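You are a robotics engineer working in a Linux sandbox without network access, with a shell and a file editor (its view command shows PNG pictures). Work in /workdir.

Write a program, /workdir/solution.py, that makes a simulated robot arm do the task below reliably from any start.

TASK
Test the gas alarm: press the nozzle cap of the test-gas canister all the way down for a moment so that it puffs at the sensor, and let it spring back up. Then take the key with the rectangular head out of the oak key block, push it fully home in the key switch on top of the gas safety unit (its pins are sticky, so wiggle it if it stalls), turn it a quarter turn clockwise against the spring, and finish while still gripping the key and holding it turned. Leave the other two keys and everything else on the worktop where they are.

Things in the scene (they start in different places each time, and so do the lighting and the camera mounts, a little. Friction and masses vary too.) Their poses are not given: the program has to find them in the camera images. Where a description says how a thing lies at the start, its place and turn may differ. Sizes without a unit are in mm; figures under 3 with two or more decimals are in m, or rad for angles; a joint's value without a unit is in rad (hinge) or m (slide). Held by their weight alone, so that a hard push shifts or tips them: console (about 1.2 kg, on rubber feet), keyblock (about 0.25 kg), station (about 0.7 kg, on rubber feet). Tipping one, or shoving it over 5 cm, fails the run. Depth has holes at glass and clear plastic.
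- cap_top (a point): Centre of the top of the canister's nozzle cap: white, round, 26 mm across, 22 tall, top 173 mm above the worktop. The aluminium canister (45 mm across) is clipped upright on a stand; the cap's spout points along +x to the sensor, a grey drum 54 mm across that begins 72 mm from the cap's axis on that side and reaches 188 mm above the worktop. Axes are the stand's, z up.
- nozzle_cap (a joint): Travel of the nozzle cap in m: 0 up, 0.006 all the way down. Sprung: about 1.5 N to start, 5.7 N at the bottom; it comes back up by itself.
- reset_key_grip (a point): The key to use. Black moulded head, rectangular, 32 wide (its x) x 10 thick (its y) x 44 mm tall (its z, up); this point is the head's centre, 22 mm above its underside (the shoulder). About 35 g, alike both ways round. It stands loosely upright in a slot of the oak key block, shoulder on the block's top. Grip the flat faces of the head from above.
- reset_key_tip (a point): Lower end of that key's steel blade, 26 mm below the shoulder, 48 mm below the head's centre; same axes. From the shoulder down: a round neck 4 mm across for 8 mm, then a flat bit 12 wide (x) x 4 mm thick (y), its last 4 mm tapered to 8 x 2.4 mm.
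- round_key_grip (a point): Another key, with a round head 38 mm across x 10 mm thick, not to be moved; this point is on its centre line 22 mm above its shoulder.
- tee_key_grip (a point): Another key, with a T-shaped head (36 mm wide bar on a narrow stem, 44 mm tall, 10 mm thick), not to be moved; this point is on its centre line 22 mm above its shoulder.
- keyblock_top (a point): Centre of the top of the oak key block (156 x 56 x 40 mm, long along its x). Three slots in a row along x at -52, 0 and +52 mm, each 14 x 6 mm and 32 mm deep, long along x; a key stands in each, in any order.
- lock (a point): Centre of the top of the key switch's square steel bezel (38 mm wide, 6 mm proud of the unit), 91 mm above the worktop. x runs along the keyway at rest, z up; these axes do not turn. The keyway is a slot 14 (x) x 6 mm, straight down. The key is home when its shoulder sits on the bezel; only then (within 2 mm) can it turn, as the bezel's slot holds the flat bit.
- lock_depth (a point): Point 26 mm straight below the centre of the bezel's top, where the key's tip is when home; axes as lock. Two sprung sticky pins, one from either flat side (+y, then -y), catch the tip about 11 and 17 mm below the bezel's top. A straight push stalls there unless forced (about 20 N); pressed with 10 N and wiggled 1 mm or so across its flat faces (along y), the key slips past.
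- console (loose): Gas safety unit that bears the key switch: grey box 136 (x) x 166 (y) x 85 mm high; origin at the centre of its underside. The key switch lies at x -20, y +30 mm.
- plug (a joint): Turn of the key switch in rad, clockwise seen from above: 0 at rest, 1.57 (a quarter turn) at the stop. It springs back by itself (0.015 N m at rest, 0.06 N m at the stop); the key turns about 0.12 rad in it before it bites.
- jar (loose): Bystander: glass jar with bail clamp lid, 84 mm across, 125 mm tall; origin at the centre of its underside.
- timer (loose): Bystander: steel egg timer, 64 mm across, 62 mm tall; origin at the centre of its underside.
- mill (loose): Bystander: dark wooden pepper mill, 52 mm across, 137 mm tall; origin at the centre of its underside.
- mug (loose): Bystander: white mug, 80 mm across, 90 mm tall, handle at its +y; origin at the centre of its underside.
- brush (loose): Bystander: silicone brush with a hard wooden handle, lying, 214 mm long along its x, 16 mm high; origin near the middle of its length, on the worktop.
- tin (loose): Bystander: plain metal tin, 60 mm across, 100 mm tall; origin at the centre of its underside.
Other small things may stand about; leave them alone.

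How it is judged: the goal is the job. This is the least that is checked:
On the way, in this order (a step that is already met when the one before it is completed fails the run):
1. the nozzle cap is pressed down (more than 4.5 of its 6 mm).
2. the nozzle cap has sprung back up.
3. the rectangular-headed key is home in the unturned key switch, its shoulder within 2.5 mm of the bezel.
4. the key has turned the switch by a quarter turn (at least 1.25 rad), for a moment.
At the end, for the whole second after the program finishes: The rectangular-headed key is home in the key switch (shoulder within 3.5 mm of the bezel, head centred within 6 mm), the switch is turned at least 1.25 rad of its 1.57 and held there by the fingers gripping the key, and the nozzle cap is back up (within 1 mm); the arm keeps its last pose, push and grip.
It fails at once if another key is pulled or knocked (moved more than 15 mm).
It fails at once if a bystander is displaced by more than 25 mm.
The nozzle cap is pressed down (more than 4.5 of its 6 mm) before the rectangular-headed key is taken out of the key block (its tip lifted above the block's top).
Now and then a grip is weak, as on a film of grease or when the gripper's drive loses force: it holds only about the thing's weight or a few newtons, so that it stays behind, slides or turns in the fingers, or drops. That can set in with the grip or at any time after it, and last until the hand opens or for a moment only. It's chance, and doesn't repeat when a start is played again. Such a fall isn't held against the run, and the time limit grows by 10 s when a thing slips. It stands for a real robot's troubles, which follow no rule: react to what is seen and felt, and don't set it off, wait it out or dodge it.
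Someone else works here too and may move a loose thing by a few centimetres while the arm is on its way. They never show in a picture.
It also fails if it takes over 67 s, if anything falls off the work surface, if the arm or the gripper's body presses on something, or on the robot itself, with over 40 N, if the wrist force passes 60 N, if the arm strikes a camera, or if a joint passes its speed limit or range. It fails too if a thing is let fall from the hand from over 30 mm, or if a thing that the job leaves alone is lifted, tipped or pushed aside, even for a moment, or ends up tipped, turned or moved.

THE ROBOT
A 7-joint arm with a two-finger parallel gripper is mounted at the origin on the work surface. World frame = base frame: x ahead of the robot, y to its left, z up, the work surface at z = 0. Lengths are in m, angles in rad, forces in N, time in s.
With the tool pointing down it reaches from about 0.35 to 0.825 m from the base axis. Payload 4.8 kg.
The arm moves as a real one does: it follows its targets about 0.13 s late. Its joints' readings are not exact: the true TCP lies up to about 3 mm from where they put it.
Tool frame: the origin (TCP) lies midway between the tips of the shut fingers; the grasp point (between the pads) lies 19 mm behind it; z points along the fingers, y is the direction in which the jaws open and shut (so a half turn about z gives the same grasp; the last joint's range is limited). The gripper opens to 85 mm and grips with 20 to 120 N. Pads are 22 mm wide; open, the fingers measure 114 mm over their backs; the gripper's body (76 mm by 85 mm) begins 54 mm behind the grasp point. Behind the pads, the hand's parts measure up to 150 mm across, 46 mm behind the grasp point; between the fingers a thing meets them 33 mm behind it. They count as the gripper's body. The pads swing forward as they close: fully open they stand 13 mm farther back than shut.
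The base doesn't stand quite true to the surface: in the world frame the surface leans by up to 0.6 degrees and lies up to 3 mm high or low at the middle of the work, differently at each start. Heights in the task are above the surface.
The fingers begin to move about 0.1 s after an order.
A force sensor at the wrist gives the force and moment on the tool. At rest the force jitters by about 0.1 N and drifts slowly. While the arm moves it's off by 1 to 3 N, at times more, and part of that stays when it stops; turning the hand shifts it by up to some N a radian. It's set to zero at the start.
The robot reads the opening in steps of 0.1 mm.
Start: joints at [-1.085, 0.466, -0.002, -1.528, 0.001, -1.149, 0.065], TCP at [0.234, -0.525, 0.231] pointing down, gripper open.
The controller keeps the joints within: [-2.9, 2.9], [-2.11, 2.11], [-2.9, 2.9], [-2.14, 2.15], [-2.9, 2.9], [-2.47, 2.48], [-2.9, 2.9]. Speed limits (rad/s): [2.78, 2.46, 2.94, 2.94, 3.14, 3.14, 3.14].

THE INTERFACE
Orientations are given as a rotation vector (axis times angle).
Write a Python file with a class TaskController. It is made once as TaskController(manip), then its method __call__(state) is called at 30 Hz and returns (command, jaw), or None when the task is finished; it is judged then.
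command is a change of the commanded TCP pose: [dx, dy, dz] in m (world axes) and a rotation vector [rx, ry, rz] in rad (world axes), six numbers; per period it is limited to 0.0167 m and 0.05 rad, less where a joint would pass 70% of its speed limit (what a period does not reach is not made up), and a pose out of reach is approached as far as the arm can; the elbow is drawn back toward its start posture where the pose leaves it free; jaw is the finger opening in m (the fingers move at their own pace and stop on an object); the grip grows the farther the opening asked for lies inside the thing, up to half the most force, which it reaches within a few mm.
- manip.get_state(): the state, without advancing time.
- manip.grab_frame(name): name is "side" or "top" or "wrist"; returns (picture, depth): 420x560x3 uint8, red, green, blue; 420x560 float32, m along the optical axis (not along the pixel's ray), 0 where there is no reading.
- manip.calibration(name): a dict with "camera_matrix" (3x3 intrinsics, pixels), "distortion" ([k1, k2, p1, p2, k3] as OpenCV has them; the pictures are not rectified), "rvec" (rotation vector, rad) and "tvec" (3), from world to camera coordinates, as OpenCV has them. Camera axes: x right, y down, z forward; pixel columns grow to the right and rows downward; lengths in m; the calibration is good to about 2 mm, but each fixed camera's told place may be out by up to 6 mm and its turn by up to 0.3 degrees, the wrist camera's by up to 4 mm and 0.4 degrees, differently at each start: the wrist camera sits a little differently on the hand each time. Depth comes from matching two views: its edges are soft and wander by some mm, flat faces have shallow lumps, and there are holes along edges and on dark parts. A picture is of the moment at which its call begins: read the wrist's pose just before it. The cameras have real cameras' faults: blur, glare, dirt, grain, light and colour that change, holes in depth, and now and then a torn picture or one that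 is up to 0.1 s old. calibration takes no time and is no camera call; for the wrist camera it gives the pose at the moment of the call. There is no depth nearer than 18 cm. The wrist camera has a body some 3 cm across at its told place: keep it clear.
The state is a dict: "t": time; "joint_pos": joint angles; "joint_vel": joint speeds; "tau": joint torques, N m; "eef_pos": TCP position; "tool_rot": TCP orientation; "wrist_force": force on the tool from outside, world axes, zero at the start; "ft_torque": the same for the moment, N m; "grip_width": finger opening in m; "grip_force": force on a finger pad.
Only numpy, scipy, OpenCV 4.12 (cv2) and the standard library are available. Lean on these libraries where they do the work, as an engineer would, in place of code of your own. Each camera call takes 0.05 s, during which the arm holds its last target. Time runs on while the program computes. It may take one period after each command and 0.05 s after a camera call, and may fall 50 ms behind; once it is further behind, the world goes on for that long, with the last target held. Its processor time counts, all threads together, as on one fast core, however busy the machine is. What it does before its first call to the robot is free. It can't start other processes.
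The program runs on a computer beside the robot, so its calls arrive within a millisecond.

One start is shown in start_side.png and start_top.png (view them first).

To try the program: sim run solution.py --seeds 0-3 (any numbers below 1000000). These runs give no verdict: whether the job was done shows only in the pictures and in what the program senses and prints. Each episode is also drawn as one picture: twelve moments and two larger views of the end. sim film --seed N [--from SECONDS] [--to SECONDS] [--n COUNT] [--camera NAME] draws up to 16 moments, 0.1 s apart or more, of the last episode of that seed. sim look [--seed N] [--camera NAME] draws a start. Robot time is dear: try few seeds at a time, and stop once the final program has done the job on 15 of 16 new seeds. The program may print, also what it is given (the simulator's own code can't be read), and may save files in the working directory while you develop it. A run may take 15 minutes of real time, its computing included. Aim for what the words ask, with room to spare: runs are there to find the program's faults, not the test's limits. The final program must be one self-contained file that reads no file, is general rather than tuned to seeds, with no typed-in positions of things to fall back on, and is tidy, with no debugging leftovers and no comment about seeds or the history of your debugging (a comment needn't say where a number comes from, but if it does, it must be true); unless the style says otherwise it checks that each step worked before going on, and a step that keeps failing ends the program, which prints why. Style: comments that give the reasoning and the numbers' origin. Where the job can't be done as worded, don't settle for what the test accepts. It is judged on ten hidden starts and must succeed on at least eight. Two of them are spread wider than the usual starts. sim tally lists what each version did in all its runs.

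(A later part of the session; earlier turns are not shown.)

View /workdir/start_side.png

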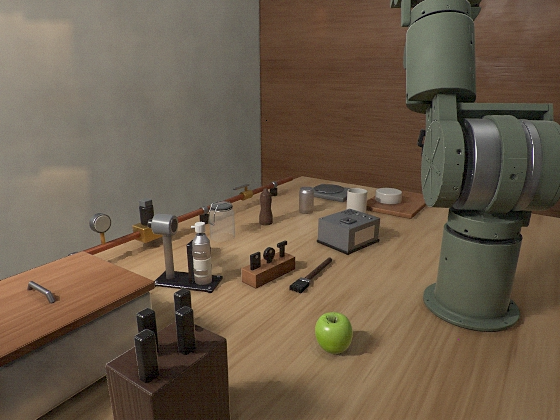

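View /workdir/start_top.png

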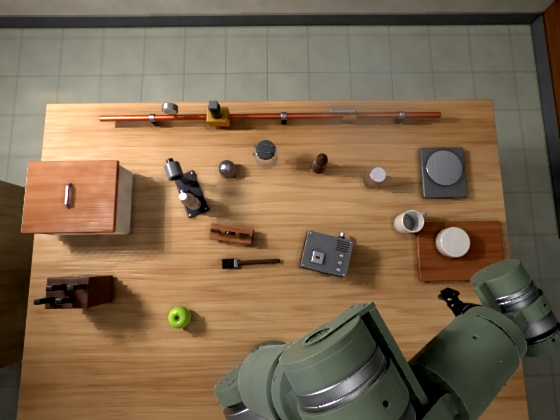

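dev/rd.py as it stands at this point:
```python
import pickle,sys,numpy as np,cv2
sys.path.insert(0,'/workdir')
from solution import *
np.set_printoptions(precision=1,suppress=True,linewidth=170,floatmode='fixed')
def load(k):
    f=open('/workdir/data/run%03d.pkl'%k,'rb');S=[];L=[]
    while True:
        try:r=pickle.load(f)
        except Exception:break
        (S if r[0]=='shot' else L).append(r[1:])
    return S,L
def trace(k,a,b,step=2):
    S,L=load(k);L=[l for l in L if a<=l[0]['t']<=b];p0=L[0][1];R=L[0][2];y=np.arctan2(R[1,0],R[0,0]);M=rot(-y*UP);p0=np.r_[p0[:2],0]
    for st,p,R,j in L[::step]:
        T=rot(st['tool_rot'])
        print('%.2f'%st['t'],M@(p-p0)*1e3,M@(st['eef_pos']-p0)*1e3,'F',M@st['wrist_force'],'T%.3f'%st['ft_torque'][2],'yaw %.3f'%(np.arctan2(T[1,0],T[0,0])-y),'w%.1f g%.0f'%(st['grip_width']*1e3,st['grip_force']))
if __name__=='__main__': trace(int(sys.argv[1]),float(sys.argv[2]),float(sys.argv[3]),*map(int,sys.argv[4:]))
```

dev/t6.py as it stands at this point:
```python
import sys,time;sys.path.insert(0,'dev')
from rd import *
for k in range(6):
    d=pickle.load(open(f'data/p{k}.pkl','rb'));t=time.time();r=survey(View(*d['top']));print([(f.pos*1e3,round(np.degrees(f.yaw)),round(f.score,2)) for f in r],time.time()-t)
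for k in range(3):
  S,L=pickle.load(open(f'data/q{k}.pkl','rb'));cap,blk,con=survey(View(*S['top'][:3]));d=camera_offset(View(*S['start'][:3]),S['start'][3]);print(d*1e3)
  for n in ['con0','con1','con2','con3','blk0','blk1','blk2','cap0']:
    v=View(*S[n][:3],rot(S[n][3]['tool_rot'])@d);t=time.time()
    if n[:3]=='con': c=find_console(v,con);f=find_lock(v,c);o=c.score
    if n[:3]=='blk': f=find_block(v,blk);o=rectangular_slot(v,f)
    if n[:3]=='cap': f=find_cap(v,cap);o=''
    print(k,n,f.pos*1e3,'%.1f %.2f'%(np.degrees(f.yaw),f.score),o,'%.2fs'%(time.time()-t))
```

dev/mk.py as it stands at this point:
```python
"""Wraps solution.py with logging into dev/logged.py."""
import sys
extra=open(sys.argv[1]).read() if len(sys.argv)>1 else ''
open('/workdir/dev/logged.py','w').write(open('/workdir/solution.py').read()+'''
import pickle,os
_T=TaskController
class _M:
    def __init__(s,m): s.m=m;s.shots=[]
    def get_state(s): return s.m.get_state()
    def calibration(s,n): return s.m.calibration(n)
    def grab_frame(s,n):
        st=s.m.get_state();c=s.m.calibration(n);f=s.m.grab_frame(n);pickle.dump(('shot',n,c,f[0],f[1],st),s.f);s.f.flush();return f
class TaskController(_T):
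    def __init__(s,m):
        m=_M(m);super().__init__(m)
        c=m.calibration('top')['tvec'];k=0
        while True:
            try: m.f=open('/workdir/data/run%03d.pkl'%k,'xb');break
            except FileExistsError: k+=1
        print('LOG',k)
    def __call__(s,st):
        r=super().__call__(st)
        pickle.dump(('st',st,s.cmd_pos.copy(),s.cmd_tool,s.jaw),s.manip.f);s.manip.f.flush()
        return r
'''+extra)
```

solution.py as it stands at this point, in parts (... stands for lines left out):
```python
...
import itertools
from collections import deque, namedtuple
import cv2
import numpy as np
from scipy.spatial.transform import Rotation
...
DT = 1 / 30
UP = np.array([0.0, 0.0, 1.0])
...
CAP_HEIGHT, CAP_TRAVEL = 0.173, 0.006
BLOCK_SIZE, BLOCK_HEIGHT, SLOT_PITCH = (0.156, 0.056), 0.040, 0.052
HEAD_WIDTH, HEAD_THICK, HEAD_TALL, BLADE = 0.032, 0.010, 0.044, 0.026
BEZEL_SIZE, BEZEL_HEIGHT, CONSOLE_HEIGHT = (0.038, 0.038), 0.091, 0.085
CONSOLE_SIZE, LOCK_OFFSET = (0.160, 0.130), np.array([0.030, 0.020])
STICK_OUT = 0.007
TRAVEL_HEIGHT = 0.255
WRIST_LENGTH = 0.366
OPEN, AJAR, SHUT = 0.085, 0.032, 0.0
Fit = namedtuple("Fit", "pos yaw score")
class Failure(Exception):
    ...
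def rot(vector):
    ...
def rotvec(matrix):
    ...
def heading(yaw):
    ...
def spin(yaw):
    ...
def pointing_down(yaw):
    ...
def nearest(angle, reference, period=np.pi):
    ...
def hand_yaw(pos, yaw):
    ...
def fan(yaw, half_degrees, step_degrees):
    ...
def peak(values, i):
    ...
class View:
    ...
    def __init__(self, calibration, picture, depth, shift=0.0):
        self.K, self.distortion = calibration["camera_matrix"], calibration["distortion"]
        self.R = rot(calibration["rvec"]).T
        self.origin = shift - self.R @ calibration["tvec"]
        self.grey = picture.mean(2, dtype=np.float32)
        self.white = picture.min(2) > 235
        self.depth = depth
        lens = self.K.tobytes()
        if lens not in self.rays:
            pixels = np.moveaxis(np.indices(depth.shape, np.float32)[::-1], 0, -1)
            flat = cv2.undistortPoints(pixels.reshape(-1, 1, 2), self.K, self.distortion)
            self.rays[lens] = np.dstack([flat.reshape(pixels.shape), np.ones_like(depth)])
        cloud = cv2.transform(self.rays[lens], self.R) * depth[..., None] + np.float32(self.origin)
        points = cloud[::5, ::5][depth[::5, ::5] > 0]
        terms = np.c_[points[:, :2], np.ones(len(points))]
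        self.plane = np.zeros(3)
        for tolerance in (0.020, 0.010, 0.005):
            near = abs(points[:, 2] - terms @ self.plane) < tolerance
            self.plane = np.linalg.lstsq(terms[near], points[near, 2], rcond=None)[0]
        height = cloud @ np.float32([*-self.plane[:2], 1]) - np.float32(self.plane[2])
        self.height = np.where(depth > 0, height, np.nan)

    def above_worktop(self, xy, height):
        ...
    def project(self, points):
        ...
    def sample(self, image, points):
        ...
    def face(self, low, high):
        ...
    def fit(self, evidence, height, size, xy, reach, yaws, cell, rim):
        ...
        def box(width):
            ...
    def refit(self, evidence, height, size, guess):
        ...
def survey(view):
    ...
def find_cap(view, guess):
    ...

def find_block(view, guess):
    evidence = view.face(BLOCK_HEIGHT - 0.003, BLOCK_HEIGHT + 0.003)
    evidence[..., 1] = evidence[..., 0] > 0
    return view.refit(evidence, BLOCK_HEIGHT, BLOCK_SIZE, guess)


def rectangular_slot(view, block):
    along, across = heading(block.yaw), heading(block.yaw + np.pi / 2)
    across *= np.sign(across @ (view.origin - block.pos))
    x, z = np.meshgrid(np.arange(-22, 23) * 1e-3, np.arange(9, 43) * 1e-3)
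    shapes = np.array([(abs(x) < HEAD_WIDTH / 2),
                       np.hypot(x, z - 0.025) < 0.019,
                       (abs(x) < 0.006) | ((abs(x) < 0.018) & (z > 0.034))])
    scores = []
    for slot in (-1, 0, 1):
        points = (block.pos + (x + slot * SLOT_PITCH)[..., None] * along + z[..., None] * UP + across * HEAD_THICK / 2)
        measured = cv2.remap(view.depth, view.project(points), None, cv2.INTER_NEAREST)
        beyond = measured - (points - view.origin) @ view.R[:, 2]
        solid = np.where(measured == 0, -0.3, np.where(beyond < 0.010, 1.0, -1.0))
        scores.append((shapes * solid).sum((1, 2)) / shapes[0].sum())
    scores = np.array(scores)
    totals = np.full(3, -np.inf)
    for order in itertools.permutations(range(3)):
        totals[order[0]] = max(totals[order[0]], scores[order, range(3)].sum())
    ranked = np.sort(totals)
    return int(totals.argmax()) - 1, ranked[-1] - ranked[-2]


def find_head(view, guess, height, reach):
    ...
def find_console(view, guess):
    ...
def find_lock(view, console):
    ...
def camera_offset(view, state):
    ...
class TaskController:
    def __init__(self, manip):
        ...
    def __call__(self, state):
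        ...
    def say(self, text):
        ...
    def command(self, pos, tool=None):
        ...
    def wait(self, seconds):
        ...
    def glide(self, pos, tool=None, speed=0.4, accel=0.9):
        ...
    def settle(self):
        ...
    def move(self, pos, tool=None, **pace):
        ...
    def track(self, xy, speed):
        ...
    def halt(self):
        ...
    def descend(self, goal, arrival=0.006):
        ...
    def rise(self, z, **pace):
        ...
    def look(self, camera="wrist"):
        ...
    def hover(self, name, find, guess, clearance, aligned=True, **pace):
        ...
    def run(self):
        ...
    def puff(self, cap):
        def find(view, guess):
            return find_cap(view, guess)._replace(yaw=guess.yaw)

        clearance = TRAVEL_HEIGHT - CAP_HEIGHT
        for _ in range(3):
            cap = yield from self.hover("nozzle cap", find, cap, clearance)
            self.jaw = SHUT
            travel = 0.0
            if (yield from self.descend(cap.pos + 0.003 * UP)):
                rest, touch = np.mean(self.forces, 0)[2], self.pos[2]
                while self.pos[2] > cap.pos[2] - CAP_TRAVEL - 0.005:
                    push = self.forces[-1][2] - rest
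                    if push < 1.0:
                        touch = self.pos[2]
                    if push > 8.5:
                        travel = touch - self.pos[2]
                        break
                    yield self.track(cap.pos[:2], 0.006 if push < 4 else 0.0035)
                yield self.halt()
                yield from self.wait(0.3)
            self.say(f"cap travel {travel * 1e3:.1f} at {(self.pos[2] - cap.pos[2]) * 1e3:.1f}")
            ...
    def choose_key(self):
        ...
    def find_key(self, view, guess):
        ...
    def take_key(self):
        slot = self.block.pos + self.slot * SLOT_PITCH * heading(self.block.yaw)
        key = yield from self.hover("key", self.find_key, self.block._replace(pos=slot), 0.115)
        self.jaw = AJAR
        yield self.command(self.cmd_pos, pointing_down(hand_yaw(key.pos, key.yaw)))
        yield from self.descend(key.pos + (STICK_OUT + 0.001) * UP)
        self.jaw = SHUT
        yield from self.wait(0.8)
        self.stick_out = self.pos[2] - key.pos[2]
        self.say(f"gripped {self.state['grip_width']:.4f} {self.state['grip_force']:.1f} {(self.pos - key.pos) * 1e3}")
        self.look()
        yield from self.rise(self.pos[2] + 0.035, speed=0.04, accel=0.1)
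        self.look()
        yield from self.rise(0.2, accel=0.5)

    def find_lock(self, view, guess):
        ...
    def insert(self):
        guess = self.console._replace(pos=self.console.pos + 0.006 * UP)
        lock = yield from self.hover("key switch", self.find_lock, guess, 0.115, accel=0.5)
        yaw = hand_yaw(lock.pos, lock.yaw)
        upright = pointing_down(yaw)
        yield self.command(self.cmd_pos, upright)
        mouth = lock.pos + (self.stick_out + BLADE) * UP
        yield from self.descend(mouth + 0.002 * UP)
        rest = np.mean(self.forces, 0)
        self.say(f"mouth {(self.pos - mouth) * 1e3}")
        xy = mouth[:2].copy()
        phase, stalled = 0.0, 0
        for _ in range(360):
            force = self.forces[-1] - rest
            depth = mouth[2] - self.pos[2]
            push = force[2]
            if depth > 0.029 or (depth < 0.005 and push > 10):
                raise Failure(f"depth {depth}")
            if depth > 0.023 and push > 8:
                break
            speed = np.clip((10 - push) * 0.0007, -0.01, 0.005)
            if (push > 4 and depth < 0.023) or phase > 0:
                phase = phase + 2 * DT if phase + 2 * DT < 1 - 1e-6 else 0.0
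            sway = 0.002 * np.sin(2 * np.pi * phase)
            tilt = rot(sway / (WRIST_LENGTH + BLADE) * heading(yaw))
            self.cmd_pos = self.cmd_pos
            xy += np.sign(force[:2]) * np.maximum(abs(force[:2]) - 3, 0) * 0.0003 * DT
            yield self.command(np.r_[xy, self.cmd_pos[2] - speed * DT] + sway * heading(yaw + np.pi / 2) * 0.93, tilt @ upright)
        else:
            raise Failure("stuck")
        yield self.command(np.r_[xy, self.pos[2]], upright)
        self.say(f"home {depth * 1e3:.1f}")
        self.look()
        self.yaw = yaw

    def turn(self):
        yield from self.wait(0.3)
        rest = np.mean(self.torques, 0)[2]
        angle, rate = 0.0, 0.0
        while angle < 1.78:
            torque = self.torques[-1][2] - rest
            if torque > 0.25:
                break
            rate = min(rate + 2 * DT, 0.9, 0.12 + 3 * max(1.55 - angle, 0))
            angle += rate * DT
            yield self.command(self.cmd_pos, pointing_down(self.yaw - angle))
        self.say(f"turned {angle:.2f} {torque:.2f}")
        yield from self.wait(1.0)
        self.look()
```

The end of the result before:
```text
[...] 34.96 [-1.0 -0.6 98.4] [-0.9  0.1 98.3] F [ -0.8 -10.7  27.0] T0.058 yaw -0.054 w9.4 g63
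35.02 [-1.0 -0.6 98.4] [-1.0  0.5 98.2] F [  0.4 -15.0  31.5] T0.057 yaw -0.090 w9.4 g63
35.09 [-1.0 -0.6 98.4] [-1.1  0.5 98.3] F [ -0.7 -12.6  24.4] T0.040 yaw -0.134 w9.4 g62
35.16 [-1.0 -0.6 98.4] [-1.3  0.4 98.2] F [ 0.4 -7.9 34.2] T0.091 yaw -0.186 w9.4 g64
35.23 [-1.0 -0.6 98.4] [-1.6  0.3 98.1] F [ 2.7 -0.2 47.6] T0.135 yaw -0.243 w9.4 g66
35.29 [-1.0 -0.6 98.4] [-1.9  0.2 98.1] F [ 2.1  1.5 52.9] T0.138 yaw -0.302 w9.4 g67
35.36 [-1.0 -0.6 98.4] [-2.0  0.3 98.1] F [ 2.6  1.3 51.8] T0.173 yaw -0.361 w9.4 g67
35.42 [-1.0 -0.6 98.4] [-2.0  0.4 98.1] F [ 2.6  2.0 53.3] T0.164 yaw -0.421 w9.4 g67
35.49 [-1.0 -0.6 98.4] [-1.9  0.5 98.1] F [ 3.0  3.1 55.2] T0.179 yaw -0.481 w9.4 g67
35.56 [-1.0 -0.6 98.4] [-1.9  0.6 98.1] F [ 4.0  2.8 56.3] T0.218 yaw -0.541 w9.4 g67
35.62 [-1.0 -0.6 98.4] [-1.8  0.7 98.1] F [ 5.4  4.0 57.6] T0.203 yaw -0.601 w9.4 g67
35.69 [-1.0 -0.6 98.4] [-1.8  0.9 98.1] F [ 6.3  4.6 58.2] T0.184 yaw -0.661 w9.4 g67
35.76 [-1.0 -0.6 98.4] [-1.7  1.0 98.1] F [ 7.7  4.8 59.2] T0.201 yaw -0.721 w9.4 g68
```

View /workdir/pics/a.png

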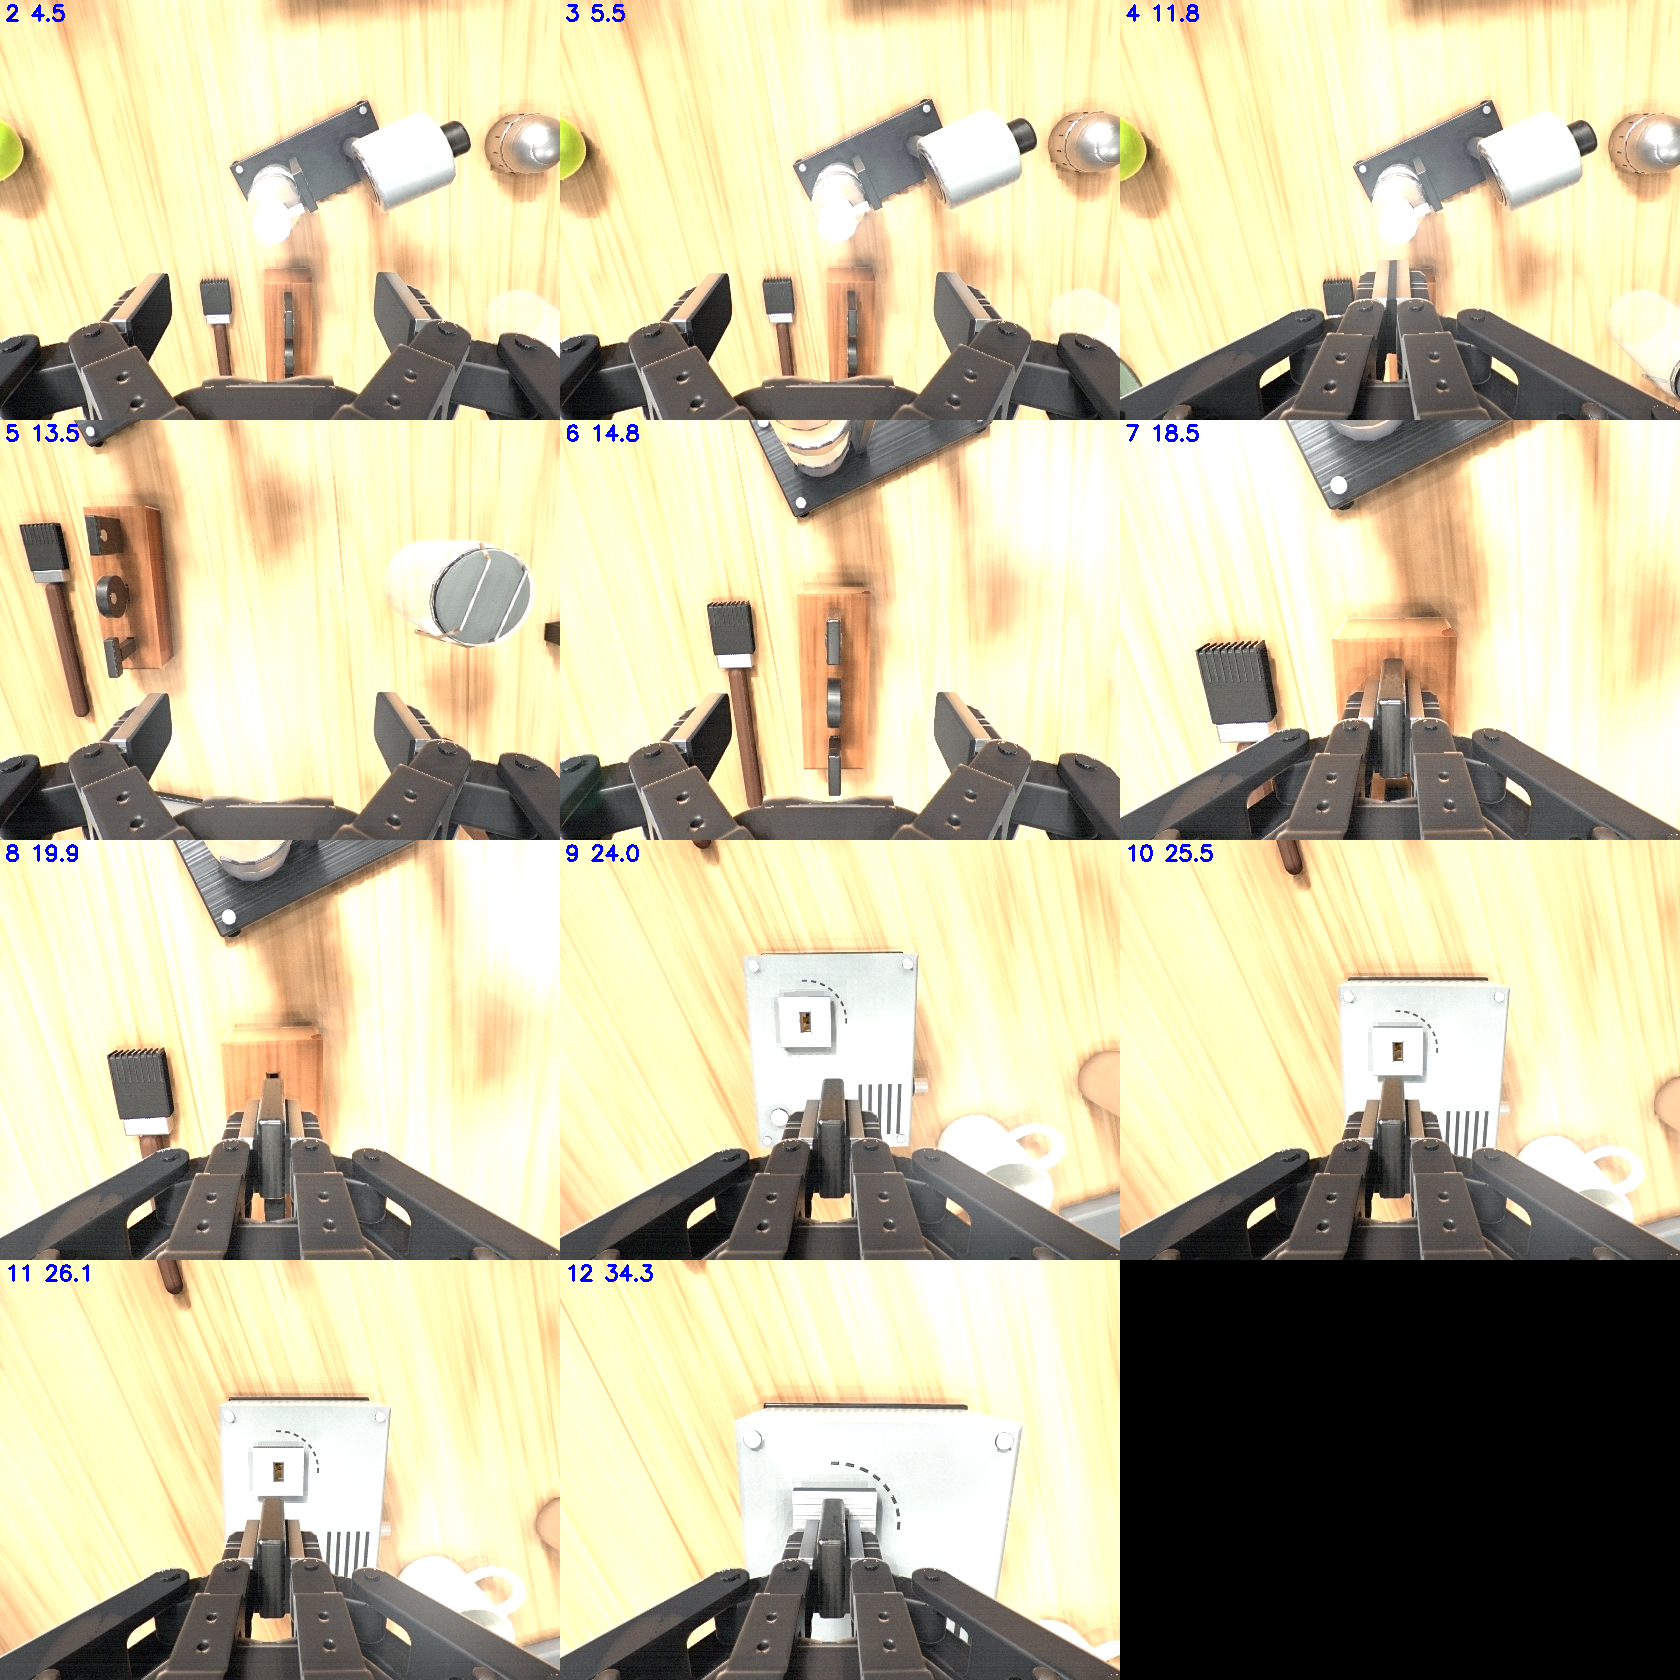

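```bash
cd /workdir; cat > dev/t8.py <<'E'
import sys,time;sys.path.insert(0,'dev')
from rd import *
S,L=load(int(sys.argv[1]));L=[l for l in L if float(sys.argv[2])<l[0]['t']<float(sys.argv[3])];q0=L[0][0]['joint_pos'];print(np.round(q0,2).tolist())
for st,p,R,j in L[::int(sys.argv[4])]: print('%.2f'%st['t'],(st['joint_pos']-q0)*1e3,st['tau'],'%.1f %.1f %.1f'%(p[2]*1e3,st['eef_pos'][2]*1e3,st['wrist_force'][2]))
E
python3 dev/t8.py 1 33.5 36 2; python3 dev/t8.py 1 16.5 19.5 3
cat > dev/t9.py <<'E'
import sys,time;sys.path.insert(0,'dev')
from rd import *
rows=[]
for k,i in ((0,5),(0,6),(1,5)):
  S,L=load(k);cap,blk,con=survey(View(*S[1][1:4]));d=camera_offset(View(*S[0][1:4]),S[0][4])
  v=View(*S[i][1:4],rot(S[i][4]['tool_rot'])@d);b=find_block(v,blk)
  al,ac=heading(b.yaw),heading(b.yaw+np.pi/2);ac*=np.sign(ac@(v.origin-b.pos))
  x,z=np.meshgrid(np.arange(-400,400)*2e-4,np.arange(260,-20,-1)*2e-4)
  P=b.pos+x[...,None]*al+z[...,None]*UP+ac*.005
  me=cv2.remap(v.depth,v.project(P),None,0);be=me-(P-v.origin)@v.R[:,2]
  im=np.where(me>0,np.where(be<.01,255,0),128).astype(np.uint8)
  rows.append(np.hstack([np.dstack([im]*3),v.sample(S[i][2][...,::-1].copy(),P)]))
cv2.imwrite('pics/a.png',np.vstack(rows))
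E
python3 dev/t9.py
```

View /workdir/pics/a.png

```text
[-0.38, 0.51, -0.09, -1.85, 0.07, -0.78, -1.76]
33.51 [0.0 0.0 0.0 0.0 0.0 0.0 0.0] [-19.2 -38.9   9.2  -3.9   4.5   7.2  -0.6] 100.6 102.2 1.8
33.58 [-0.0  0.6  0.1 -0.4  0.0  1.0  0.0] [-19.4 -39.4   9.1  -1.3   4.4   6.8  -0.6] 100.3 101.8 1.5
33.64 [ 0.0  1.1  0.2 -1.3 -0.0  2.4  0.0] [-19.7 -39.2   8.9   0.1   4.4   6.2  -0.6] 100.0 101.3 1.3
33.71 [-0.0  1.6  0.2 -1.6 -0.0  3.3  0.0] [-20.2 -38.7   8.9  -0.3   4.4   6.0  -0.6] 99.6 100.9 1.7
33.77 [ 0.0  2.0  0.3 -1.7 -0.0  3.9  0.0] [-20.7 -38.4   9.0  -1.1   4.6   6.3  -0.6] 99.3 100.7 1.3
33.84 [-0.0  2.5  0.3 -1.9 -0.0  4.5  0.0] [-21.2 -38.4   9.0  -0.9   4.5   6.5  -0.7] 99.0 100.4 1.3
33.91 [-0.0  3.0  0.4 -2.1  0.0  5.2  0.0] [-21.8 -38.4   9.1  -0.7   4.5   6.5  -0.7] 98.6 100.1 1.9
33.98 [ 0.0  3.6  0.4 -2.3 -0.0  6.0  0.0] [-22.5 -38.7   8.9  -0.8   4.7   6.4  -0.6] 98.3 99.7 1.4
34.04 [ 0.0  4.1  0.5 -2.5 -0.0  6.7  0.0] [-23.4 -38.9   9.1  -0.6   4.8   6.4  -0.8] 98.0 99.4 1.5
34.11 [-0.0  4.7  0.5 -2.7 -0.0  7.5  0.0] [-24.2 -39.1   9.0  -0.6   4.9   6.5  -0.7] 97.6 99.1 1.6
34.17 [-0.0  5.2  0.6 -3.0 -0.0  8.2  0.0] [-25.1 -39.0   9.1  -0.6   5.2   6.5  -0.8] 97.3 98.7 1.5
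34.24 [-0.1  5.7  0.6 -3.1  0.0  8.8 -0.5] [-22.6 -38.4   9.0  -1.1   5.4   6.8  -0.7] 98.4 98.4 12.4
34.36 [-0.4  5.9  0.8 -3.0  0.0  8.8 -0.6] [-22.3 -48.9   7.8   0.5   5.3   5.7  -0.7] 98.4 98.4 23.3
34.42 [-0.4  5.9  0.8 -3.0  0.0  8.8 -0.6] [-22.2 -49.9   7.6   1.0   5.2   4.9  -0.6] 98.4 98.4 23.3
34.49 [-0.4  5.9  0.8 -3.0  0.0  8.8 -0.6] [-22.1 -49.9   7.6   1.2   5.1   4.6  -0.6] 98.4 98.4 23.4
34.56 [-0.4  5.9  0.8 -3.0  0.0  8.8 -0.6] [-22.1 -49.8   7.6   1.2   5.1   4.6  -0.6] 98.4 98.4 23.2
34.62 [-0.4  5.9  0.8 -3.0  0.0  8.8 -0.6] [-22.0 -49.8   7.6   1.3   5.1   4.5  -0.6] 98.4 98.4 23.3
34.69 [-0.4  5.9  0.8 -3.0  0.0  8.8 -0.6] [-19.8 -48.5   5.9   1.7   5.5   4.4  -0.4] 98.4 98.4 23.4
34.76 [-0.4  5.9  0.8 -3.0  0.0  8.8 -0.5] [ -9.3 -42.8  -2.1   4.0   7.0   4.2   0.9] 98.4 98.3 23.4
34.83 [-0.5  5.9  0.8 -3.0  0.3  8.9  8.1] [ 10.4 -32.2 -18.3   8.9   9.1   3.9   0.9] 98.4 98.3 23.1
34.89 [-0.3  5.9 -0.5 -3.0  2.9  9.0 23.2] [ 32.0 -19.1 -27.3  16.1   9.0   3.3   1.0] 98.4 98.3 21.3
34.96 [ 2.0  6.5 -5.3 -2.7  8.0  9.2 45.8] [ 33.1 -12.2 -28.2  25.9   7.9   2.4   1.0] 98.4 98.3 27.0
35.02 [  7.1   8.0 -12.7  -1.9  14.1  10.1  75.8] [ 28.7  -6.2 -28.4  29.6   8.1  -0.1   1.0] 98.4 98.2 31.5
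35.09 [ 14.1  10.5 -22.4   0.7  21.3  10.1 113.5] [ 26.8  -6.8 -28.1  30.1   8.1  -1.5   1.0] 98.4 98.3 24.4
35.16 [ 22.6  14.0 -33.9   4.1  29.9  10.0 158.0] [ 24.7 -11.3 -25.5  31.0   8.2  -3.1   1.1] 98.4 98.2 34.2
35.23 [ 31.7  18.2 -46.6   8.1  39.1   9.8 206.4] [ 21.9 -14.4 -21.9  30.9   8.2  -5.1   1.1] 98.4 98.1 47.6
35.29 [ 41.1  22.4 -59.6  12.2  48.6   9.2 256.9] [ 20.4 -15.0 -19.5  30.8   8.3  -5.6   1.0] 98.4 98.1 52.9
35.36 [ 50.2  26.6 -72.2  16.4  58.1   7.6 308.2] [ 20.1 -15.2 -19.3  30.2   8.4  -5.2   1.1] 98.4 98.1 51.8
35.42 [ 59.1  30.8 -84.3  20.5  67.6   5.9 360.0] [ 20.0 -15.2 -19.6  30.4   8.4  -4.8   1.0] 98.4 98.1 53.3
35.49 [ 67.7  34.8 -96.1  24.4  77.0   4.2 412.1] [ 19.9 -14.4 -19.7  30.4   8.3  -4.5   1.0] 98.4 98.1 55.2
35.56 [  76.0   38.8 -107.6   28.3   86.3    2.4  464.4] [ 19.6 -14.2 -19.9  30.8   8.2  -4.1   1.1] 98.4 98.1 56.3
35.62 [  84.1   42.8 -118.9   32.0   95.5    0.7  516.8] [ 19.3 -13.8 -20.1  30.9   8.1  -3.9   1.1] 98.4 98.1 57.6
35.69 [  92.0   46.8 -129.9   35.6  104.6   -1.1  569.4] [ 18.9 -13.7 -20.2  31.1   8.0  -3.5   1.0] 98.4 98.1 58.2
35.76 [  99.7   50.7 -140.7   39.2  113.5   -2.9  622.1] [ 18.6 -13.5 -20.5  31.3   7.9  -3.2   1.0] 98.4 98.1 59.2
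[0.33, 0.58, -0.06, -1.85, 0.05, -0.71, -1.21]
16.52 [0.0 0.0 0.0 0.0 0.0 0.0 0.0] [-17.1 -56.1 -13.4  -2.2   6.7   5.8  -0.8] 61.0 66.5 0.1
16.62 [-0.0  6.0  0.0 -1.3  1.0  7.8 -1.0] [-22.5 -52.4 -12.8  -2.7   6.7   5.7  -0.7] 58.4 63.1 -0.4
16.73 [-0.0 10.5  0.0 -2.1  1.9 14.0 -1.9] [-25.4 -48.2 -12.9  -3.1   6.8   5.8  -0.8] 56.4 60.5 -0.2
16.82 [-0.9 14.1 -0.0 -2.9  2.7 19.0 -2.8] [-21.3 -46.4 -13.7  -3.2   6.7   5.8  -0.8] 54.8 58.4 0.3
16.93 [-1.7 17.4 -0.0 -3.5  3.5 22.9 -3.6] [-20.4 -46.7 -15.3  -3.2   6.8   5.8  -0.7] 53.5 56.6 -0.2
17.02 [-1.9 20.2  0.0 -4.1  4.3 26.1 -4.2] [-20.3 -47.6 -17.8  -3.2   6.9   5.6  -0.7] 52.4 55.0 0.4
17.12 [-1.9 22.5  0.0 -4.6  5.0 28.6 -4.8] [-17.8 -48.0 -21.1  -3.3   6.8   5.7  -0.7] 51.6 53.7 0.6
17.23 [-1.9 24.4 -0.2 -4.8  5.6 30.6 -5.3] [-14.8 -47.7 -23.0  -3.3   6.8   5.8  -0.7] 51.0 52.7 -0.1
17.32 [-1.9 25.8 -1.4 -5.0  6.3 32.1 -5.8] [-10.8 -46.7 -20.2  -3.4   6.7   5.7  -0.7] 50.4 52.0 -0.1
17.43 [-1.9 26.9 -2.2 -5.1  6.8 33.5 -6.2] [ -5.0 -45.3 -20.1  -3.5   6.7   5.9  -0.7] 49.8 51.5 -0.3
17.52 [-1.9 28.1 -2.6 -5.2  7.4 34.7 -6.5] [  2.5 -44.5 -20.8  -3.5   6.7   5.7  -0.7] 49.2 50.9 -0.4
17.62 [-1.9 29.3 -3.0 -5.2  8.0 35.9 -6.7] [ 11.2 -44.9 -20.8  -3.6   6.8   5.8  -0.7] 48.6 50.3 -0.4
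17.73 [-1.9 30.6 -3.5 -5.3  8.5 37.1 -6.9] [ 20.8 -47.2 -20.8  -3.4   6.7   5.7  -0.7] 48.6 49.6 -0.2
17.82 [-1.6 31.5 -4.0 -5.4  9.0 37.6 -7.2] [ 24.5 -50.4 -20.6  -3.0   6.6   5.6  -0.7] 48.6 49.1 -0.1
17.93 [-0.2 31.8 -4.5 -5.3  9.4 37.7 -7.5] [ 21.3 -48.8 -20.6  -2.2   7.0   5.7  -0.7] 48.6 49.1 17.2
18.02 [ 1.1 31.8 -5.2 -5.3  9.4 37.7 -7.9] [ 20.2 -47.9 -18.9  -1.4   7.6   5.7  -0.7] 48.6 49.1 3.6
18.12 [ 1.9 31.8 -5.4 -5.3  9.5 37.7 -8.2] [ 21.3 -47.2 -20.3  -0.1   8.7   5.6  -0.7] 48.6 49.1 1.8
18.23 [ 2.5 31.8 -5.8 -5.3 10.9 37.7 -8.6] [ 21.4 -46.0 -19.6   1.5   7.0   5.5  -0.8] 48.6 49.1 4.4
18.32 [ 3.0 31.8 -6.2 -5.4 11.2 37.7 -8.9] [ 21.5 -44.6 -19.7   3.2   7.2   5.2  -0.8] 48.6 49.1 1.2
18.43 [ 3.5 31.8 -6.5 -5.4 11.6 37.7 -9.2] [ 21.2 -42.9 -20.2   5.3   6.9   5.1  -0.7] 48.6 49.2 0.3
18.57 [ 4.0 31.8 -6.9 -5.4 12.0 37.7 -9.6] [ 21.0 -40.7 -20.4   8.7   6.9   4.6  -0.7] 49.0 49.2 -0.3
18.68 [ 4.2 31.8 -7.2 -5.4 12.2 37.7 -9.8] [ 21.5 -48.1 -20.8  12.0   6.9   3.2  -0.7] 50.3 49.2 -0.5
18.77 [ 4.6 31.8 -7.7 -5.4 12.4 37.7 -9.9] [ 21.2 -70.2 -21.1  17.1   6.8  -1.1  -0.7] 52.4 49.2 -0.3
18.88 [  5.1  31.8  -8.4  -5.3  12.5  37.1 -10.0] [  21.2 -110.1  -21.1   24.6    6.8   -7.3   -0.6] 55.3 49.3 -0.4
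18.98 [  5.7  30.8  -9.2  -5.4  12.5  29.3 -10.0] [  21.5 -142.3  -21.2   35.1    6.5   -6.0   -0.7] 58.6 49.9 -1.0
19.07 [  6.3  25.4 -10.1  -5.3  12.5  21.4 -10.0] [  21.4 -138.8  -21.1   46.8    6.1   -6.1   -0.6] 62.4 52.8 -1.4
19.18 [  7.1  16.2 -11.1  -2.4  12.5  12.8 -10.0] [  21.1 -118.4  -20.9   44.2    5.3   -6.0   -0.5] 66.4 58.2 -0.1
19.27 [  7.9   6.2 -12.1   1.9  12.5   3.9 -10.0] [  21.1 -101.5  -20.5   41.1    4.3   -5.9   -0.2] 70.3 64.4 -0.7
19.38 [  8.6  -2.2 -13.1   5.0  12.5  -4.9 -10.0] [ 21.1 -96.8 -20.1  41.7   3.1  -5.7  -0.0] 74.1 69.6 -1.1
19.48 [  9.3  -8.4 -13.9   7.3  12.5 -13.4 -10.0] [  20.8 -101.0  -20.4   42.5    1.5   -5.9    0.3] 77.5 73.4 -0.6
```

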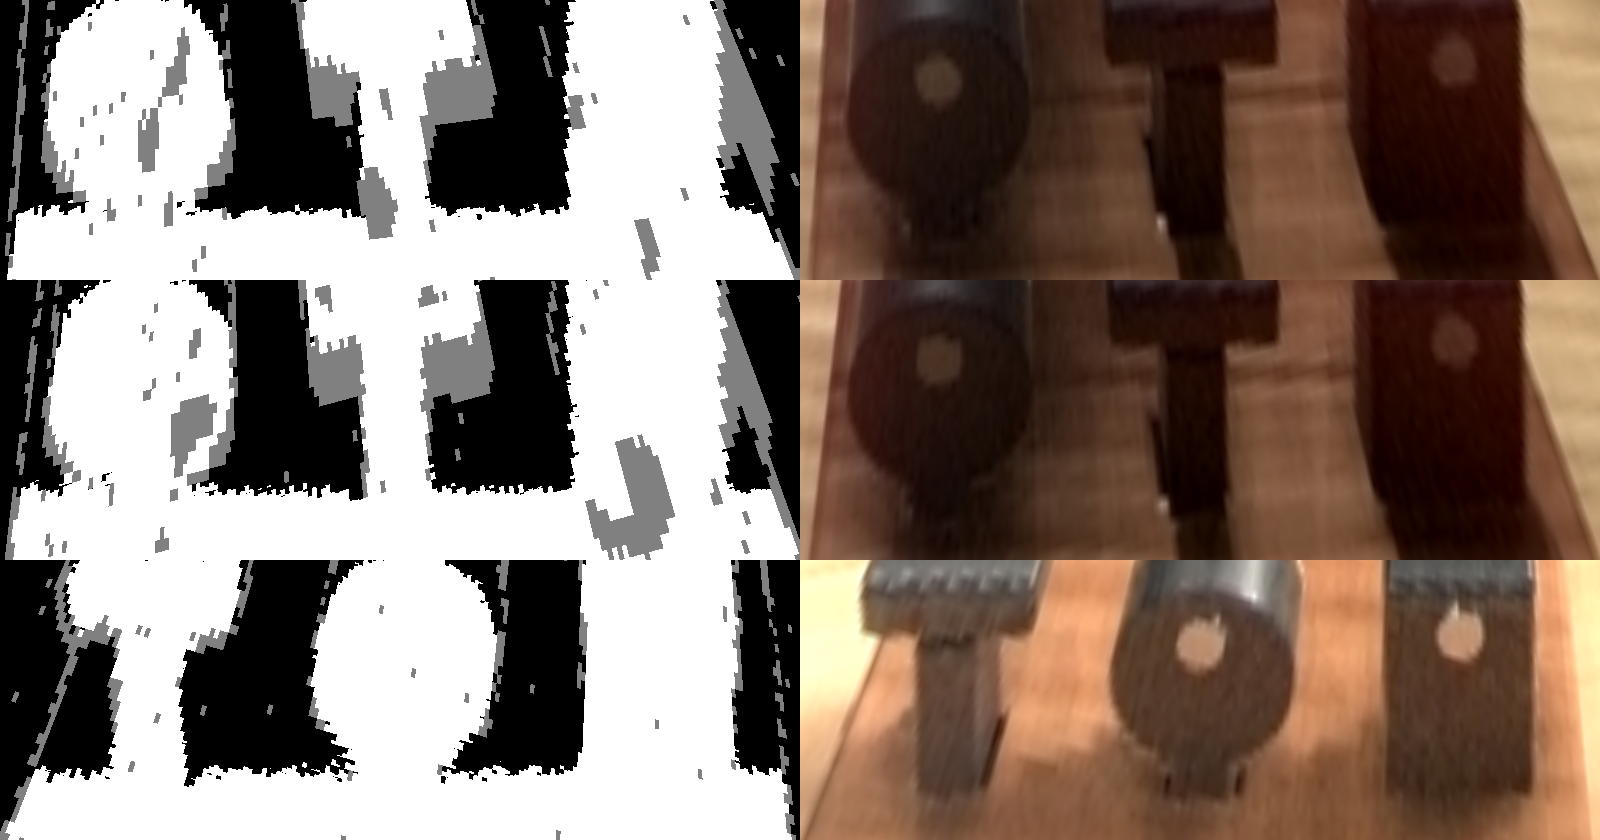

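```bash
cd /workdir; python3 - <<'E'
s=open('solution.py').read()
a=s.index("def rectangular_slot");b=s.index("    totals = ")
s=s[:a]+'''def rectangular_slot(view, block):
    points = (view.cloud[view.height > BLOCK_HEIGHT + 0.003] - block.pos) @ rot(block.yaw * UP)
    points = points[abs(points[:, 1]) < 0.009]
    x_edges, z_edges = np.arange(-22, 23, 2) * 1e-3, np.arange(4, 45, 4) * 1e-3
    x, z = np.meshgrid(x_edges[1:] - 0.001, z_edges[1:] - 0.002, indexing="ij")
    shapes = np.array([(abs(x) < HEAD_WIDTH / 2),
                       (abs(x) < 0.006) | (np.hypot(x, z - 0.025) < 0.019),
                       (abs(x) < 0.006) | ((abs(x) < 0.018) & (z > 0.032))])
    scores = []
    for slot in (-1, 0, 1):
        seen = np.histogram2d(points[:, 0] - slot * SLOT_PITCH, points[:, 2], (x_edges, z_edges))[0] > 0
        scores.append((shapes & seen).sum((1, 2)) / (shapes | seen).sum((1, 2)))
    scores = np.array(scores)
    print(np.round(scores, 2).tolist())
'''+s[b:]
s=s.replace("        cloud = cv2.transform","        self.cloud = cloud = cv2.transform")
s=s.replace("            yield from self.wait(0.3)\n            self.say(f\"cap","            yield from self.wait(0.3)\n            self.say(f\"cap")
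s=s.replace('''        yield from self.rise(self.pos[2] + 0.035, speed=0.04, accel=0.1)
''','''        yield from self.pull(0.035)
''')
s=s.replace('''    # Seeing
''','''    def pull(self, distance):
        start, tool = self.cmd_pos.copy(), self.cmd_tool
        shoulder, axis = 0.347 * UP, heading(self.state["joint_pos"][0] + np.pi / 2)
        for t in np.arange(DT, distance / 0.03, DT):
            kick = rot(-0.007 * min(t / 0.1, 1) * np.exp(-max(t - 0.25, 0) / 0.35) * axis)
            pos = start + 0.03 * (t - 0.15 * (1 - np.exp(-t / 0.15))) * UP
            yield self.command(shoulder + kick @ (pos - shoulder), kick @ tool)

    # Seeing
''')
s=s.replace("0.0007, -0.01, 0.005)","0.0007, -0.01, 0.006 if depth < 0.0235 else 0.003)").replace("depth > 0.023 and push > 8","depth > 0.023 and push > 6")
s=s.replace("        self.yaw = yaw\n","        self.yaw, self.rest = yaw, rest\n")
a=s.index("    def turn(self)")
s=s[:a]+'''    def turn(self):
        home = self.cmd_pos.copy()
        pos = home.copy()
        self.jaw = self.state["grip_width"] - 0.0005
        yield from self.wait(0.3)
        rest = np.mean(self.torques, 0)[2]
        angle, rate, held = 0.0, 0.0, 0
        while held < 60:
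            torque = self.torques[-1][2] - rest
            force = self.forces[-1] - self.rest
            pos[2] += np.clip(0.0003 * (force[2] - 8), -0.002, 0.015) * DT
            pos[2] = np.clip(pos[2], home[2] - 0.0015, home[2] + 0.005)
            pos[:2] += np.sign(force[:2]) * np.maximum(abs(force[:2]) - 4, 0) * 0.0003 * DT
            if held or torque > 0.17 or angle > 1.8:
                if not held:
                    self.say(f"turned {angle:.2f} {torque:.2f}")
                held += 1
            else:
                rate = min(rate + 0.8 * DT, 0.7, 0.12 + 2.5 * max(1.6 - angle, 0))
                angle += rate * DT
            yield self.command(pos, pointing_down(self.yaw - angle))
        self.look()
'''
open('solution.py','w').write(s)
E
python3 dev/t6.py | grep -B1 blk1; python3 dev/mk.py; sim run dev/logged.py --seeds 0-1 | grep -v Fit.pos=array..0......,
```

```text
[[0.58, 0.54, 0.85], [0.98, 0.79, 0.55], [0.82, 0.85, 0.54]]
0 blk1 [642.4  46.6  40.4] 58.5 0.54 (0, np.float64(0.2227002494200896)) 0.05s
--
[[0.52, 0.47, 0.83], [0.81, 0.89, 0.54], [0.98, 0.8, 0.55]]
1 blk1 [491.4  55.4  41.1] 83.9 0.57 (1, np.float64(0.25472931869848736)) 0.04s
--
[[0.8, 0.83, 0.48], [0.51, 0.46, 0.83], [0.89, 0.8, 0.55]]
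2 blk1 [635.9 141.6  37.0] -86.8 0.53 (1, np.float64(0.1263895078286561)) 0.04s
seed 0: ran (39.73 s, 0.2 s of it while the program computed)
  peaks (forces smoothed over 0.04 s; joint_speed as a share of its limit): {'wrist_N': 38.03, 'joint_speed': 0.23}
  printed:
    LOG 2
    Fit(pos=array([0.50748906, 0.24328992, 0.17628165]), yaw=0.0, score=np.float64(0.9250366954443194)) Fit(pos=array([0.49831132, 0.05823435, 0.0420778 ]), yaw=np.float64(1.4478756299687674), score=0.7080183029174805) Fit(pos=array([ 0.4445041 , -0.27885534,  0.08491538]), yaw=np.float64(1.2324379652300466), score=0.7840622663497925)
      4.6 s  nozzle cap [503.8 242.  175.6] 83.0 0.72 d [-3.7 -1.3 -0.6]
      8.7 s  cap travel 6.3 at -3.7
    [[0.66, 0.57, 0.72], [0.85, 0.8, 0.48], [0.94, 0.81, 0.53]]
     12.5 s  block Fit(pos=array([0.49276295, 0.05130763, 0.04235324]), yaw=np.float64(1.460008613226951), score=0.5616635680198669) slot 1 margin 0.07
    head 0.5496447086334229 0.7706181406974792 [-0.45205373  0.04253204] -1.0573368072509841
     13.8 s  key [499.  106.2  42.2] 83.4 0.77 d [ 0.5  3.3 -0.2]
     17.4 s  gripped 0.0094 58.3 [-0.62224093  0.10655777  7.0117878 ]
    lock [[-0.2, 0.3], [0.1, -0.5], [0.0, 0.0]]
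     22.8 s  key switch [ 429.4 -248.9   91.2] 71.5 0.42 d [-15.1  29.9   0.2]
    lock [[0.0, 1.2], [0.2, -0.1], [-0.3, 0.0]]
     23.7 s  key switch [ 430.  -248.8   91.1] 71.8 0.35 d [ 0.6  0.1 -0. ]
     26.1 s  mouth [0.13379423 0.23994798 1.91486915]
     31.3 s  home 25.7
     36.4 s  turned 1.80 0.08
seed 1: ran (39.79 s, 0.21 s of it while the program computed)
  peaks (forces smoothed over 0.04 s; joint_speed as a share of its limit): {'wrist_N': 43.7, 'joint_speed': 0.23}
  printed:
    LOG 3
    Fit(pos=array([0.54211051, 0.43828893, 0.17326012]), yaw=0.0, score=np.float64(0.9267688263067894)) Fit(pos=array([0.63320506, 0.15237479, 0.03818155]), yaw=np.float64(-1.5707963267948966), score=0.7853860855102539) Fit(pos=array([ 0.46785644, -0.3333156 ,  0.0825117 ]), yaw=np.float64(-1.2577643151075097), score=0.7782449722290039)
      5.6 s  nozzle cap [547.8 432.9 171.3] -90.0 0.76 d [ 5.6 -5.4 -2. ]
      6.5 s  nozzle cap [547.7 432.5 171.1] -90.0 0.75 d [-0.1 -0.5 -0.2]
     10.7 s  cap travel 6.5 at -3.5
    [[0.81, 0.77, 0.46], [0.49, 0.44, 0.78], [0.85, 0.73, 0.53]]
     14.2 s  block Fit(pos=array([0.63637932, 0.14118485, 0.03732816]), yaw=np.float64(-1.510981179434742), score=0.5279184579849243) slot 1 margin 0.08
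    head 0.6125711798667908 0.7530749440193176 [-1.24010934  0.49524034] -0.8865065574646066
     15.8 s  key [640.2  89.4  37.8] -86.4 0.75 d [0.7 0.1 0.5]
     19.4 s  gripped 0.0094 59.3 [-0.01366775 -1.08184761  7.00455794]
    lock [[-0.4, 0.6], [0.0, -0.1], [0.4, 0.0]]
     24.3 s  key switch [ 441.8 -324.3   90.7] -70.9 0.74 d [-26.    9.    2.2]
    lock [[-0.9, 1.1], [0.0, -0.3], [0.4, 0.0]]
     25.2 s  key switch [ 442.  -323.8   90.6] -70.8 0.72 d [ 0.2  0.5 -0.1]
     27.6 s  mouth [-0.07146048 -0.14081564  1.96833216]
     32.9 s  home 25.5
     36.4 s  turned 1.62 0.17
seed 0 drawn, picture: /workdir/pics/film_15_0.png
seed 1 drawn, picture: /workdir/pics/film_15_1.png
2 run
```

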